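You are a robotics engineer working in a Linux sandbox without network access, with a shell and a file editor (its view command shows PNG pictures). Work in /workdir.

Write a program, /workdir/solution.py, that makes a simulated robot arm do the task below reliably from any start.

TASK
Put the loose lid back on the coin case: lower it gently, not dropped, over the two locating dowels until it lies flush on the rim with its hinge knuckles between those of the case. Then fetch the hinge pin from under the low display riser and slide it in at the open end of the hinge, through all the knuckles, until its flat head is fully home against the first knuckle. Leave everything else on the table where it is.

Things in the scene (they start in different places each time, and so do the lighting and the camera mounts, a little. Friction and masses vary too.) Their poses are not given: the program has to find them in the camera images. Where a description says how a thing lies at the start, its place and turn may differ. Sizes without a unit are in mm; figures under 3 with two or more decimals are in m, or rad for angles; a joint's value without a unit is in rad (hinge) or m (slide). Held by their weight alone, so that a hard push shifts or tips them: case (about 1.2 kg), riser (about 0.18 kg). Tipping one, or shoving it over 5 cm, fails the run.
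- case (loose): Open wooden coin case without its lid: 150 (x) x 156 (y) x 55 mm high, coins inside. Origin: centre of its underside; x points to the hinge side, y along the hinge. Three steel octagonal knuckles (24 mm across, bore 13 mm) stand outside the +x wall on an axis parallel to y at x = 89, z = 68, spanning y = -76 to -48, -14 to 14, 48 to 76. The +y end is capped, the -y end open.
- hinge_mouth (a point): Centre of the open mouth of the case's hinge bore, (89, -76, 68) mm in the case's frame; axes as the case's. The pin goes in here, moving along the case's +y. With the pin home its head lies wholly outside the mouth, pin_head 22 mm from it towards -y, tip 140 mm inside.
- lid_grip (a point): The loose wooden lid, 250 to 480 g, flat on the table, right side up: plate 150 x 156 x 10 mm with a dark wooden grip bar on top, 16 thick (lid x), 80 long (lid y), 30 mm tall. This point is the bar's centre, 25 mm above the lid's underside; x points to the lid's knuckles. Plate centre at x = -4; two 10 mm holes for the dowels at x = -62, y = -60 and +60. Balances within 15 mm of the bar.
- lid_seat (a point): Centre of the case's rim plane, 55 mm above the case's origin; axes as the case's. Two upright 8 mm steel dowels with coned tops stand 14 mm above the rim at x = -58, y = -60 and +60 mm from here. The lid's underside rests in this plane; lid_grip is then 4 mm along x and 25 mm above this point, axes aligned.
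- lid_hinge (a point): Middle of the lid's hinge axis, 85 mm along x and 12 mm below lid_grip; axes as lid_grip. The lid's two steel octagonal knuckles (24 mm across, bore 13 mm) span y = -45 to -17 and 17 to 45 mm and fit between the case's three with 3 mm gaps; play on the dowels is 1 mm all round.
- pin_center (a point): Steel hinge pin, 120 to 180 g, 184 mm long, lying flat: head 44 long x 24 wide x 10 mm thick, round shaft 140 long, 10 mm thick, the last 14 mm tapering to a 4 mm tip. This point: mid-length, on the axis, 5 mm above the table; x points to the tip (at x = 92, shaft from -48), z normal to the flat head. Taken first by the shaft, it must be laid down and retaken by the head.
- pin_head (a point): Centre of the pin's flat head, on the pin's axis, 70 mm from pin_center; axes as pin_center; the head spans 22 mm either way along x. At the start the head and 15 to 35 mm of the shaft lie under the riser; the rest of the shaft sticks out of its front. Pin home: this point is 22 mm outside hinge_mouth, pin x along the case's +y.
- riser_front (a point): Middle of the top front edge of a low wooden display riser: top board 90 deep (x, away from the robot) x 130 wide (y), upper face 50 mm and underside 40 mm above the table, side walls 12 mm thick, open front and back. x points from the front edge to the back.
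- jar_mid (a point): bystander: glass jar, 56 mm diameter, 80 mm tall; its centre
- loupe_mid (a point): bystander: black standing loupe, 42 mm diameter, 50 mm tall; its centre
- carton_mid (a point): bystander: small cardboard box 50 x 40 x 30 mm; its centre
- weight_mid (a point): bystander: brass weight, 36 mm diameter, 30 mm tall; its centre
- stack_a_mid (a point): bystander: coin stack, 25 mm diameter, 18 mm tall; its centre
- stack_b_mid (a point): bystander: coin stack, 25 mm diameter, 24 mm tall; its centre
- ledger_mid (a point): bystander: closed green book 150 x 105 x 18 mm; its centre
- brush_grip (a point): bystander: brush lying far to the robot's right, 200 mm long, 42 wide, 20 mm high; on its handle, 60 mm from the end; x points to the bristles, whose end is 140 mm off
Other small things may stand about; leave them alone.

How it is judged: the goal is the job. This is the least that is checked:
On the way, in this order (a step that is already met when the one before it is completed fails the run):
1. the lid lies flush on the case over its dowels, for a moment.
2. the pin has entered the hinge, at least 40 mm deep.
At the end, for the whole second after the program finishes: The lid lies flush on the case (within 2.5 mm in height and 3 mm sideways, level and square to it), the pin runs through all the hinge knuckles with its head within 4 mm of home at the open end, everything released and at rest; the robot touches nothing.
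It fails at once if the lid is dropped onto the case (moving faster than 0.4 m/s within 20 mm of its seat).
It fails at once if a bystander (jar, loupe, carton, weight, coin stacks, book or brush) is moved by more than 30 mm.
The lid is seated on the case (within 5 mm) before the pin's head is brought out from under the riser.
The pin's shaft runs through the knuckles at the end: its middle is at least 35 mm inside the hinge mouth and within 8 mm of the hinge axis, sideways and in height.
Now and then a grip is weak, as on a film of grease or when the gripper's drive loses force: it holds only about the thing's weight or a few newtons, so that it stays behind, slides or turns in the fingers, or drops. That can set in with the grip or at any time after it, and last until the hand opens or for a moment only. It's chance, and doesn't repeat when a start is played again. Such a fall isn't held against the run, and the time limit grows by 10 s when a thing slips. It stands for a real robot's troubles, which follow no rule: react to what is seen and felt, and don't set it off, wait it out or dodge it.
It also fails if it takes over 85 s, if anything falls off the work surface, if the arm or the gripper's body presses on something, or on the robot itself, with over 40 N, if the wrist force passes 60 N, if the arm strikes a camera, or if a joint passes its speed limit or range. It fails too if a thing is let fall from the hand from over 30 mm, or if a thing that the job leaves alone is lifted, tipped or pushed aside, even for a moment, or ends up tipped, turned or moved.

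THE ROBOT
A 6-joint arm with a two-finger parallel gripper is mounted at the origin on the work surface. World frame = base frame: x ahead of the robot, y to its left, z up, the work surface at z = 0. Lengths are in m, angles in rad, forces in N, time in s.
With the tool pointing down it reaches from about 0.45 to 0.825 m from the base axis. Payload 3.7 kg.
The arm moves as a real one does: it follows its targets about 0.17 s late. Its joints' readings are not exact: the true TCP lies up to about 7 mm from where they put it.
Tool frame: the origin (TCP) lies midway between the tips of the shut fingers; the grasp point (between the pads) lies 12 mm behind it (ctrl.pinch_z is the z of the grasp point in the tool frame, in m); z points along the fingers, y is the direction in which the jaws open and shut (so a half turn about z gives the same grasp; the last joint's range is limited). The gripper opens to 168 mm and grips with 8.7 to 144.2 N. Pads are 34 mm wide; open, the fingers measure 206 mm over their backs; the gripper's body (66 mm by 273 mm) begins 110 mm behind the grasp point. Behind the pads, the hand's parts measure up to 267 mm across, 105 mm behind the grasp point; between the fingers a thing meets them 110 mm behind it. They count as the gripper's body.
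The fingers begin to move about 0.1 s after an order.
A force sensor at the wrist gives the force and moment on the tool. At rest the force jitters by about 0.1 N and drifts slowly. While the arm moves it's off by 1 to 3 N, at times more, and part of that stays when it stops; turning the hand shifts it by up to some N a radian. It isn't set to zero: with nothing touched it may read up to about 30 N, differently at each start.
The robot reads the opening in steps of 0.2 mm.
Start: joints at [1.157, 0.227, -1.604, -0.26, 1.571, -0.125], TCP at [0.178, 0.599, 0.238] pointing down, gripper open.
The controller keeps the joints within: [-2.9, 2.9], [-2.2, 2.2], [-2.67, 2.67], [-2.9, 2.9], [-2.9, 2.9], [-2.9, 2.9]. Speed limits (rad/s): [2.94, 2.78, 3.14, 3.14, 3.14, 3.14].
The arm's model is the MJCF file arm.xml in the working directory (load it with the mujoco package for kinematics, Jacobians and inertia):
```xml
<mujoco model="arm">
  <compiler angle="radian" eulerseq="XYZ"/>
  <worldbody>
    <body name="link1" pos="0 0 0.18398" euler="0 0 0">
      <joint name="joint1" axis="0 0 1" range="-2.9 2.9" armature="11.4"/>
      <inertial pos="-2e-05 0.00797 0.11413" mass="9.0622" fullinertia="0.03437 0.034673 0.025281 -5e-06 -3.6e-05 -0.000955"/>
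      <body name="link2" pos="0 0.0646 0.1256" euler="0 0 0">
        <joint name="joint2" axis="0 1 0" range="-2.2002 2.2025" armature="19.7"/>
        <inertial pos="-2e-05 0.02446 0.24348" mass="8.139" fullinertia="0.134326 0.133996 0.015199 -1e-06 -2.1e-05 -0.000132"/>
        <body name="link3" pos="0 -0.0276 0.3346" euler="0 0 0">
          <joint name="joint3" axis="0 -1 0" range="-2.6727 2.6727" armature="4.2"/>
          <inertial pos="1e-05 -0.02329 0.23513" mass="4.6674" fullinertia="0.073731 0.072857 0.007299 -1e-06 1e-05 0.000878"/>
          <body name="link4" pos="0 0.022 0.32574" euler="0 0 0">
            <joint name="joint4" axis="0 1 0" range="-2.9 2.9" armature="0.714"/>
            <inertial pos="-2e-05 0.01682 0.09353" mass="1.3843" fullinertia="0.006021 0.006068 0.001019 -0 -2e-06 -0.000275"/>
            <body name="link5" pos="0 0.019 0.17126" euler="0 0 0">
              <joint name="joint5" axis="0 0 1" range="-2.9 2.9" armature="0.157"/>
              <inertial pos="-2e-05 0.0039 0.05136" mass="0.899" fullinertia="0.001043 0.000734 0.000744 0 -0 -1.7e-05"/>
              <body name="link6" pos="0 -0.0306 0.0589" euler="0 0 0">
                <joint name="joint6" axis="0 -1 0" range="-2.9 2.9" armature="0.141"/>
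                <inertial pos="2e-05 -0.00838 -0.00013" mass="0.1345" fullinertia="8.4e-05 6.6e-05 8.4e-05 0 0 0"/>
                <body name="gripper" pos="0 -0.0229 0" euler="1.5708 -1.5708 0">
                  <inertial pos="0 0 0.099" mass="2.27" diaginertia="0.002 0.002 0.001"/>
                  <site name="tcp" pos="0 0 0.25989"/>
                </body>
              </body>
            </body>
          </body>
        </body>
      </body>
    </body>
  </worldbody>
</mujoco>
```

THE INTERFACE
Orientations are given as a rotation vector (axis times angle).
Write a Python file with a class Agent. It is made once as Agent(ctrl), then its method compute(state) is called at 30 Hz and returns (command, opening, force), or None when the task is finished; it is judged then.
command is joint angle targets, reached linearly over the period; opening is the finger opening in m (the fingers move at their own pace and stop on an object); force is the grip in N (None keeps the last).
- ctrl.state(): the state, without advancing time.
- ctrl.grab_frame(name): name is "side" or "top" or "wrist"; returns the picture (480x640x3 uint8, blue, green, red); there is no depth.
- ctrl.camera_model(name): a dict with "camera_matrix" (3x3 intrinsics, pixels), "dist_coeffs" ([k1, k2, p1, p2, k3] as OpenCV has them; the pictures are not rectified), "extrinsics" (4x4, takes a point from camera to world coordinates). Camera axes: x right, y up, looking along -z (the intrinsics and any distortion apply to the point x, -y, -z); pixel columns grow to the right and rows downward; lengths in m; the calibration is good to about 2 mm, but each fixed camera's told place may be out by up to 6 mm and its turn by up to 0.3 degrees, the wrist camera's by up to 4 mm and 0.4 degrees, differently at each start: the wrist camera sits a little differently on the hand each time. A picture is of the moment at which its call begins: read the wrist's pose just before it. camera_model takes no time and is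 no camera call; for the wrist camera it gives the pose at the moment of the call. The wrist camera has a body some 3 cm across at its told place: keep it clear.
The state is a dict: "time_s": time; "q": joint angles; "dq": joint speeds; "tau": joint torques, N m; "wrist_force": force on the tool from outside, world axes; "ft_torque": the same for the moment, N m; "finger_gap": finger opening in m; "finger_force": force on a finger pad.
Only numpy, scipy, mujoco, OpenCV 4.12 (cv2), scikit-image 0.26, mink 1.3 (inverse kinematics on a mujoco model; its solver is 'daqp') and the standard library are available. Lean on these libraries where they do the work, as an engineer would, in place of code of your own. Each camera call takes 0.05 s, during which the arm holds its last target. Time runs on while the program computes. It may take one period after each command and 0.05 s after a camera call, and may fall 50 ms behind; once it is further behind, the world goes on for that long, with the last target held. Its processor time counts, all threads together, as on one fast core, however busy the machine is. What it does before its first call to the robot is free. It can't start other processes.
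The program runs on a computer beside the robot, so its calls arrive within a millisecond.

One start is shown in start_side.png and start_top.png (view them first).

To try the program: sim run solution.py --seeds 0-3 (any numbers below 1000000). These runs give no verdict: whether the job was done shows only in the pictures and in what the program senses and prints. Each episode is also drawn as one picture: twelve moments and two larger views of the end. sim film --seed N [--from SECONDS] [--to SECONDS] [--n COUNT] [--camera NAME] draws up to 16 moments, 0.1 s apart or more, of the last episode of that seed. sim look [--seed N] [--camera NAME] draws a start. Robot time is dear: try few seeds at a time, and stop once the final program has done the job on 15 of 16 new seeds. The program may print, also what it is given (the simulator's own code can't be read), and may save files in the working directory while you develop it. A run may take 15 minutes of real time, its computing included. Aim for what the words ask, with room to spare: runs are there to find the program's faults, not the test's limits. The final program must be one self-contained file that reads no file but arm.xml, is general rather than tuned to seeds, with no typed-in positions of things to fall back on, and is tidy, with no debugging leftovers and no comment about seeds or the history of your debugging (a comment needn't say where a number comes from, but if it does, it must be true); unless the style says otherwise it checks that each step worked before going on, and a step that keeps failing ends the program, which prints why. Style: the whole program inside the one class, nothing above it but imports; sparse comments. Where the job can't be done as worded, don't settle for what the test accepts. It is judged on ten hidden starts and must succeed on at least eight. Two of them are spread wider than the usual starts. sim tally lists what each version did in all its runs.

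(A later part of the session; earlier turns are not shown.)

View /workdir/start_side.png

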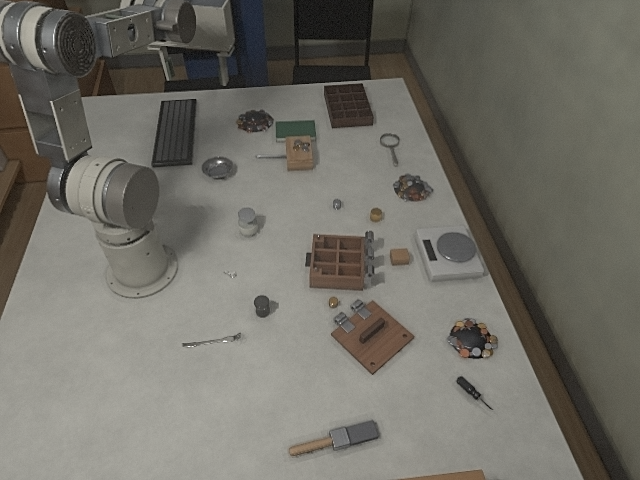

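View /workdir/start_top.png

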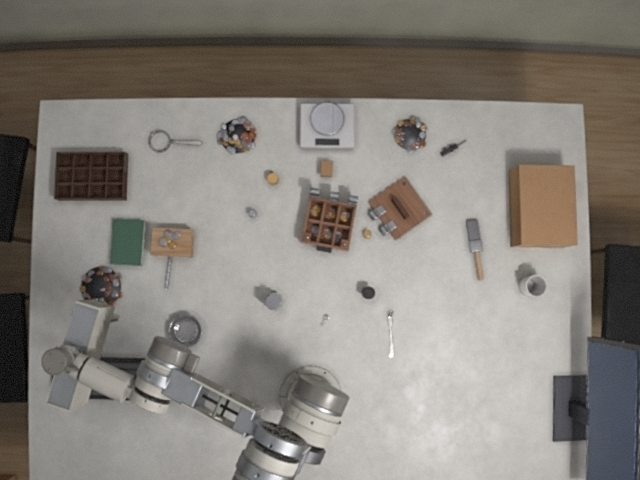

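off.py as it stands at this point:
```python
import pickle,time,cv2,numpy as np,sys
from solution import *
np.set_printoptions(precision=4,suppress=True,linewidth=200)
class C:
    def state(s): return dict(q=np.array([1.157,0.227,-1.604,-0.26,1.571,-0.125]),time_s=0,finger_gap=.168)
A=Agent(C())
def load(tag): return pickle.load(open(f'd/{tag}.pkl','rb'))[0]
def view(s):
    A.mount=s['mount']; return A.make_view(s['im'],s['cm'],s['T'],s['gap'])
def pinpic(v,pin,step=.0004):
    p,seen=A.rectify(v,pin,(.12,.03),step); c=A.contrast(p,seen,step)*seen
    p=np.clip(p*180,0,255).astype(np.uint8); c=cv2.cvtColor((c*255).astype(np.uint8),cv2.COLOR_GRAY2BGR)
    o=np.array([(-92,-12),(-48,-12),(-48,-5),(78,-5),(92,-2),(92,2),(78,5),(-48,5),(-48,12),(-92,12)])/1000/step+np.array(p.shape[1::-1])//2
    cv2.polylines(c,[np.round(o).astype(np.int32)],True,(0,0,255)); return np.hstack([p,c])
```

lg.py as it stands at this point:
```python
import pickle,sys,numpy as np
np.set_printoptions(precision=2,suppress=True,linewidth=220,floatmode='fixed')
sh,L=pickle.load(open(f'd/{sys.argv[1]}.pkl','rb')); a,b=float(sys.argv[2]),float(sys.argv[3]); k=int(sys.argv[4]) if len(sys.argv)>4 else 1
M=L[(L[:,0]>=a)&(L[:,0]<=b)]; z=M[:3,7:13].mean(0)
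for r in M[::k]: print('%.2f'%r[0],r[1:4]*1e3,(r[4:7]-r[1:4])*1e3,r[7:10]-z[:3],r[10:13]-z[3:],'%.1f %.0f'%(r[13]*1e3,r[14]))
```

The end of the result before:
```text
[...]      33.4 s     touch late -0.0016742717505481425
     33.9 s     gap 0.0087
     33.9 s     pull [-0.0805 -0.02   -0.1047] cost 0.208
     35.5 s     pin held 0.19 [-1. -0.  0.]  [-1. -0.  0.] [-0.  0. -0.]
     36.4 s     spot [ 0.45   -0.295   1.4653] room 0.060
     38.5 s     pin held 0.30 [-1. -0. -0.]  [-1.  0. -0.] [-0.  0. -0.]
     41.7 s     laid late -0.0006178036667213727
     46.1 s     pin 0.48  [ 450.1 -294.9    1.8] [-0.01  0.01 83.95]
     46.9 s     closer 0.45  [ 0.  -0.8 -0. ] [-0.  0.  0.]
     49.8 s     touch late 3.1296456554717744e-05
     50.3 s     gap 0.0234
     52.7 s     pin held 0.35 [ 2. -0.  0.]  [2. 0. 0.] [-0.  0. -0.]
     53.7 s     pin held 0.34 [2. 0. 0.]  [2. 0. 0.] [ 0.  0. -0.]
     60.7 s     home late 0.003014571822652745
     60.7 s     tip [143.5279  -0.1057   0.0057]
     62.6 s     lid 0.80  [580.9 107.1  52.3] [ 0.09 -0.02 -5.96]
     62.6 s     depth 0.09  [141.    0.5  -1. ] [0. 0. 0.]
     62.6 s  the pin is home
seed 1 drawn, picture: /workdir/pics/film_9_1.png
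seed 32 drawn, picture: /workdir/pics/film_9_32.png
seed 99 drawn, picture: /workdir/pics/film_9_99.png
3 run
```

```bash
cd /workdir; python - <<'E'
from off import *
o=[]
for tag in ('0282','6812','1471'):
    S=load(tag); r=[s for s in S if 'riser' in s['known'] and s['known']['hinge'] is not None][0]
    o.append(np.hstack([S[1]['im'],r['im'],S[-1]['im']]))
b=[cv2.resize(cv2.cvtColor(load(t)[-1]['busy'].T[::-1,::-1]*255,cv2.COLOR_GRAY2BGR),(640,362)) for t in ('0282','6812','1471')]
cv2.imwrite('m.png',np.vstack(o+[np.hstack(b)]))
E
python lg.py 0282 51.4 59 5; python lg.py 1471 59.5 61 2;  python lg.py 1471 19.4 22.8 4
```

View /workdir/m.png

View /workdir/pics/film_9_99.png

```text
51.45 [ 705.48 -131.89   60.10] [ 0.64 -1.70  0.98] [0.11 0.08 0.02] [ 0.01 -0.01 -0.00] 23.4 100
51.62 [ 704.71 -127.62   59.95] [ 0.92 -4.71  0.46] [-0.22 -0.15  0.05] [-0.04 -0.01 -0.00] 23.4 100
51.78 [ 704.02 -123.35   59.99] [ 0.76 -4.83 -0.03] [ 0.07  0.74 -0.07] [ 0.01  0.00 -0.00] 23.4 100
51.95 [ 703.30 -119.07   60.02] [ 0.89 -4.73  0.11] [-0.51  0.01 -0.14] [0.00 0.00 0.00] 23.4 100
52.12 [ 702.58 -114.80   60.04] [ 0.85 -4.83  0.04] [ 0.17 -0.51 -0.29] [-0.00 -0.05 -0.03] 23.4 100
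52.28 [ 701.85 -110.53   60.05] [ 1.01 -4.96  0.18] [ 1.68 -0.59 -0.00] [-0.12 -0.50 -0.28] 23.4 100
52.45 [ 701.96 -109.03   60.07] [ 0.38 -2.39  0.38] [ 3.24 -0.24 -0.07] [-0.24 -0.93 -0.52] 23.4 100
52.62 [ 702.32 -108.44   60.07] [-0.20 -0.79  0.29] [ 3.20 -0.87 -0.13] [-0.23 -0.83 -0.45] 23.4 100
52.78 [ 702.47 -107.16   60.07] [-0.26 -1.51  0.28] [ 2.62 -0.73 -0.41] [-0.23 -0.73 -0.39] 23.4 100
52.95 [ 702.37 -105.02   60.05] [ 0.01 -2.45  0.28] [ 2.20 -0.13 -0.64] [-0.08 -0.56 -0.31] 23.4 100
53.12 [ 701.89 -101.59   60.04] [ 0.71 -3.78  0.21] [ 1.05  0.09 -0.30] [-0.05 -0.26 -0.12] 23.4 100
53.28 [701.41 -98.12  60.05] [ 0.27 -3.90 -0.85] [ 2.03  0.01 -0.04] [-0.01 -0.52 -0.29] 23.4 100
53.45 [700.91 -94.58  60.09] [ 0.45 -3.83 -0.29] [ 0.83 -0.09  0.35] [-0.00 -0.28 -0.15] 23.4 100
53.62 [700.24 -90.30  60.16] [ 0.62 -4.77 -0.24] [ 0.69 -0.51 -0.48] [-0.02 -0.15 -0.08] 23.4 100
53.78 [699.57 -86.02  60.22] [ 0.65 -4.85 -0.21] [-0.00  0.04 -0.26] [ 0.01 -0.06 -0.03] 23.4 100
53.95 [698.86 -81.74  60.24] [ 0.73 -4.83 -0.09] [ 0.37 -0.10 -0.08] [ 0.00 -0.01 -0.01] 23.4 100
54.12 [698.15 -77.47  60.24] [ 0.78 -4.87 -0.03] [ 0.07 -0.89 -0.41] [ 0.01  0.00 -0.00] 23.4 100
54.28 [697.42 -73.20  60.23] [ 0.82 -4.89  0.00] [0.16 0.22 0.15] [ 0.02 -0.04 -0.02] 23.4 100
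54.45 [696.69 -68.93  60.21] [ 0.89 -4.91  0.09] [ 0.54 -0.34  0.09] [ 0.04 -0.06 -0.03] 23.4 100
54.62 [695.95 -64.65  60.19] [ 0.87 -4.90  0.07] [ 0.47 -0.37 -0.06] [ 0.04 -0.08 -0.06] 23.4 100
54.78 [695.23 -60.38  60.18] [ 0.86 -4.90  0.04] [ 0.70 -0.33  0.29] [ 0.04 -0.09 -0.05] 23.4 100
54.95 [694.50 -56.11  60.18] [ 0.84 -4.90  0.03] [ 0.56 -0.02 -0.05] [ 0.04 -0.10 -0.06] 23.4 100
55.12 [693.79 -51.84  60.18] [ 0.83 -4.90  0.01] [ 0.26 -0.09  0.42] [ 0.06 -0.08 -0.05] 23.4 100
55.28 [693.07 -47.56  60.18] [ 0.82 -4.86 -0.01] [ 0.94 -0.04  0.41] [ 0.04 -0.09 -0.04] 23.4 100
55.45 [692.36 -43.29  60.19] [ 0.81 -4.85 -0.02] [ 0.43  0.01 -0.14] [ 0.03 -0.05 -0.03] 23.4 100
55.62 [691.64 -39.01  60.20] [ 0.79 -4.85 -0.04] [0.27 0.22 0.47] [ 0.03 -0.04 -0.02] 23.4 100
55.78 [690.93 -34.74  60.21] [ 0.79 -4.85 -0.05] [ 0.23 -0.43  0.17] [ 0.01 -0.02 -0.02] 23.4 100
55.95 [690.22 -30.47  60.22] [ 0.78 -4.85 -0.05] [ 0.16  0.13 -0.34] [ 0.01 -0.00 -0.00] 23.4 100
56.12 [689.51 -26.19  60.22] [ 0.80 -4.86 -0.03] [ 0.55  0.02 -0.43] [ 0.00 -0.00 -0.00] 23.4 100
56.28 [688.79 -21.92  60.22] [ 0.82 -4.86 -0.01] [ 0.35 -0.35 -0.71] [-0.01 -0.00  0.00] 23.4 100
56.45 [688.06 -17.65  60.21] [ 0.83 -4.86  0.00] [ 0.40 -0.39 -0.06] [ 0.00 -0.00 -0.01] 23.4 100
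56.62 [687.34 -13.37  60.21] [ 0.83 -4.86  0.00] [ 0.16 -0.34 -0.44] [ 0.00 -0.01 -0.00] 23.4 100
56.78 [686.62  -9.10  60.21] [ 0.83 -4.86  0.00] [ 0.22 -0.03 -0.33] [0.00 0.00 0.00] 23.4 100
56.95 [685.90  -4.83  60.20] [ 0.83 -4.86  0.01] [0.02 0.20 0.31] [ 0.01  0.01 -0.00] 23.4 100
57.12 [685.19  -0.55  60.20] [ 0.83 -4.86  0.00] [ 0.18 -0.22 -0.20] [-0.00 -0.01  0.00] 23.4 100
57.28 [684.47   3.72  60.20] [ 0.83 -4.86  0.00] [ 0.35  0.65 -0.89] [-0.00 -0.00  0.00] 23.4 100
57.45 [683.75   7.98  60.20] [ 0.82 -4.85  0.00] [-0.43 -0.15  0.18] [ 0.00 -0.00  0.00] 23.4 100
57.62 [683.25  10.94  60.20] [ 0.61 -3.59  0.00] [-0.11  0.16  0.12] [ 0.01  0.01 -0.01] 23.4 100
57.78 [682.98  12.53  60.19] [ 0.36 -1.96  0.03] [ 0.59  0.43 -0.01] [0.02 0.01 0.00] 23.4 100
57.95 [682.81  13.54  60.19] [ 0.23 -1.27  0.01] [-0.21  0.33 -0.38] [ 0.02  0.00 -0.01] 23.4 100
58.12 [682.65  14.53  60.19] [ 0.19 -1.22 -0.02] [-0.17 -0.02  0.22] [-0.00 -0.00  0.00] 23.4 100
58.28 [682.49  15.51  60.20] [ 0.19 -1.19 -0.01] [-0.03  0.65 -0.27] [-0.00  0.01  0.00] 23.4 100
58.45 [682.33  16.50  60.20] [ 0.19 -1.14 -0.00] [-0.22  0.04 -0.11] [ 0.00 -0.00  0.00] 23.4 100
58.62 [682.42  15.96  60.20] [-0.02  0.03  0.06] [ 0.86 -2.17 -0.56] [-0.62 -0.21 -0.04] 23.4 100
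58.78 [682.42  15.96  60.20] [-0.00  0.23  0.11] [ 0.08 -0.15  1.36] [0.00 0.03 0.00] 25.1 0
58.95 [682.42  15.96  60.20] [0.01 0.41 0.10] [0.47 0.16 1.13] [0.06 0.02 0.00] 33.0 0
59.50 [657.56  -9.09  60.41] [-0.25 -2.23 -0.03] [-0.05 -0.00  0.19] [ 0.00 -0.00  0.00] 23.4 100
59.57 [657.61  -8.63  60.42] [-0.20 -1.75 -0.03] [ 0.26 -0.31 -0.02] [-0.00  0.00 -0.00] 23.4 100
59.63 [657.65  -8.23  60.42] [-0.16 -1.44 -0.02] [ 0.51  0.29 -0.07] [-0.01 -0.01  0.01] 23.4 100
59.70 [657.70  -7.84  60.42] [-0.14 -1.29 -0.01] [ 0.36 -0.16  0.04] [-0.02 -0.01  0.00] 23.4 100
59.77 [657.74  -7.44  60.42] [-0.13 -1.25 -0.01] [ 0.26  0.01 -0.07] [-0.03  0.00  0.01] 23.4 100
59.83 [657.78  -7.04  60.42] [-0.13 -1.25  0.00] [ 0.61 -0.19  0.04] [-0.02 -0.00  0.01] 23.4 100
59.90 [657.82  -6.64  60.42] [-0.12 -1.25  0.00] [ 0.34 -0.05  0.02] [-0.02  0.00  0.01] 23.4 100
59.97 [657.86  -6.25  60.42] [-0.12 -1.23  0.01] [0.27 0.22 0.11] [-0.01  0.00  0.00] 23.4 100
60.03 [657.90  -5.85  60.42] [-0.12 -1.21  0.00] [ 0.19  0.17 -0.00] [-0.01  0.01 -0.01] 23.4 100
60.10 [657.95  -5.45  60.43] [-0.12 -1.19  0.00] [ 0.21  0.12 -0.29] [-0.01 -0.01 -0.00] 23.4 100
60.17 [657.99  -5.05  60.43] [-0.12 -1.17  0.00] [ 0.02 -0.30 -0.64] [-0.02  0.00 -0.01] 23.4 100
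60.23 [658.03  -4.65  60.43] [-0.12 -1.16 -0.01] [ 0.37  0.28 -0.35] [-0.01  0.00  0.00] 23.4 100
60.30 [658.07  -4.26  60.43] [-0.12 -1.14 -0.00] [-0.02 -0.13 -0.25] [-0.02  0.01 -0.00] 23.4 100
60.37 [658.11  -3.86  60.43] [-0.12 -1.14  0.00] [ 0.26  0.05 -0.07] [-0.01  0.00 -0.01] 23.4 100
60.43 [658.16  -3.46  60.43] [-0.12 -1.14 -0.01] [ 0.25 -0.09  0.07] [-0.02  0.01  0.01] 23.4 100
60.50 [658.20  -3.06  60.43] [-0.12 -1.14 -0.00] [ 0.33  0.08 -0.46] [-0.01  0.00 -0.00] 23.4 100
60.57 [658.24  -2.67  60.43] [-0.12 -1.16 -0.00] [-0.11 -1.32  0.05] [-0.42  0.04  0.01] 23.4 100
60.63 [658.13  -3.72  60.43] [0.06 0.12 0.03] [ 0.21 -2.71 -0.65] [-0.72 -0.04  0.00] 23.4 100
60.70 [658.13  -3.72  60.43] [0.10 0.26 0.04] [ 0.31 -2.29 -0.15] [-0.55 -0.05  0.00] 23.4 100
60.77 [658.13  -3.72  60.43] [0.10 0.27 0.04] [ 0.57 -2.36 -0.01] [-0.57 -0.04 -0.00] 23.4 100
60.83 [658.13  -3.72  60.43] [0.12 0.44 0.05] [-0.23 -0.51  1.39] [ 0.05  0.02 -0.01] 28.6 0
60.90 [658.13  -3.72  60.43] [0.13 0.46 0.05] [-0.45 -0.33  1.35] [ 0.05  0.02 -0.01] 32.2 0
60.97 [658.13  -3.72  60.43] [0.13 0.47 0.06] [-0.26 -0.32  1.64] [ 0.05  0.01 -0.01] 33.0 0
19.42 [601.15 106.36  64.20] [ 0.79 -0.14 -1.12] [-1.87 -0.39  1.30] [-0.18  0.50 -0.08] 15.8 70
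19.55 [601.14 106.36  64.68] [ 0.37 -0.13 -1.37] [ 2.78  1.18 -3.82] [ 0.58 -0.89  0.13] 15.8 70
19.68 [600.84 106.37  64.68] [-0.07  0.01 -0.93] [ 2.69  0.66 -9.43] [ 0.75 -1.07  0.13] 15.8 70
19.82 [599.92 106.42  64.68] [ 0.84 -0.04 -0.52] [ 2.09 -0.17 -9.44] [ 0.64 -0.97  0.21] 15.8 70
19.95 [598.26 106.50  64.68] [ 2.06 -0.16 -0.19] [ 2.89 -1.36 -8.92] [ 0.35 -1.04  0.26] 15.8 70
20.08 [595.95 106.61  64.68] [ 2.78 -0.31 -0.26] [ 2.52 -1.38 -9.11] [ 0.28 -1.00  0.26] 15.8 70
20.22 [593.20 106.74  64.68] [ 3.53 -0.29 -0.17] [ 2.15 -2.60 -9.52] [ 0.23 -0.97  0.27] 15.8 70
20.35 [590.34 106.88  64.68] [ 3.86 -0.25 -0.10] [ 1.89 -1.74 -8.54] [ 0.26 -0.96  0.28] 15.8 70
20.48 [587.68 107.01  64.68] [ 3.73 -0.22 -0.07] [ 2.52 -1.99 -9.20] [ 0.24 -0.98  0.29] 15.8 70
20.62 [585.51 107.11  64.68] [ 3.17 -0.19 -0.03] [ 2.07 -2.16 -9.13] [ 0.25 -0.98  0.30] 15.8 70
20.75 [584.03 107.19  64.68] [ 2.32 -0.13  0.03] [ 2.01 -1.84 -9.41] [ 0.24 -0.96  0.29] 15.8 70
20.88 [583.29 107.22  64.68] [ 1.38 -0.07  0.05] [ 2.10 -1.42 -8.63] [ 0.23 -0.97  0.31] 15.8 70
21.02 [583.11 107.23  64.68] [ 0.57 -0.01  0.06] [ 1.95 -2.01 -8.68] [ 0.21 -0.97  0.33] 15.8 70
21.15 [583.10 107.23  64.68] [0.17 0.00 0.04] [ 1.92 -2.19 -8.60] [ 0.19 -0.97  0.33] 15.8 70
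21.28 [583.10 107.23  64.68] [ 0.09 -0.00  0.01] [ 2.08 -2.26 -8.27] [ 0.17 -0.99  0.34] 15.8 70
21.42 [583.16 107.23  64.68] [0.01 0.00 0.01] [ 1.98 -1.81 -8.69] [ 0.18 -1.00  0.34] 15.8 70
21.55 [583.59 107.21  64.68] [-0.43  0.02  0.01] [ 2.14 -1.93 -8.28] [ 0.19 -1.01  0.34] 15.8 70
21.68 [583.65 107.21  64.68] [-0.52  0.03 -0.01] [-0.07 -1.82 -8.75] [ 0.29 -0.46  0.20] 15.8 70
21.82 [583.65 107.21  64.68] [-0.50  0.03  0.00] [ 0.48 -1.74 -8.88] [ 0.30 -0.44  0.20] 15.8 70
21.95 [583.66 107.20  64.48] [-0.20  0.05  0.34] [ 0.12 -1.60 -8.62] [ 0.30 -0.47  0.21] 15.8 70
22.08 [583.69 107.19  63.68] [-0.16  0.06  0.96] [-0.08 -1.62 -8.49] [ 0.30 -0.47  0.20] 15.8 70
22.22 [583.74 107.18  62.88] [-0.44  0.06  0.92] [ 0.15 -1.33 -8.66] [ 0.29 -0.42  0.20] 15.8 70
22.35 [583.74 107.19  62.08] [ 0.18 -0.06  1.40] [-0.81 -1.38 -2.36] [-0.08  0.13  0.11] 15.8 70
22.48 [583.72 107.19  63.37] [ 0.67 -0.11 -0.14] [-5.02  0.37  6.32] [-0.10  1.54  0.13] 15.8 70
22.62 [583.72 107.19  63.37] [ 0.58 -0.10 -0.12] [ 0.62 -2.21 -6.14] [ 0.23 -0.48  0.20] 17.6 0
22.75 [583.72 107.19  63.37] [ 0.17 -0.12 -0.41] [ 0.39 -1.29 -6.06] [ 0.29 -0.50  0.20] 28.8 0
```

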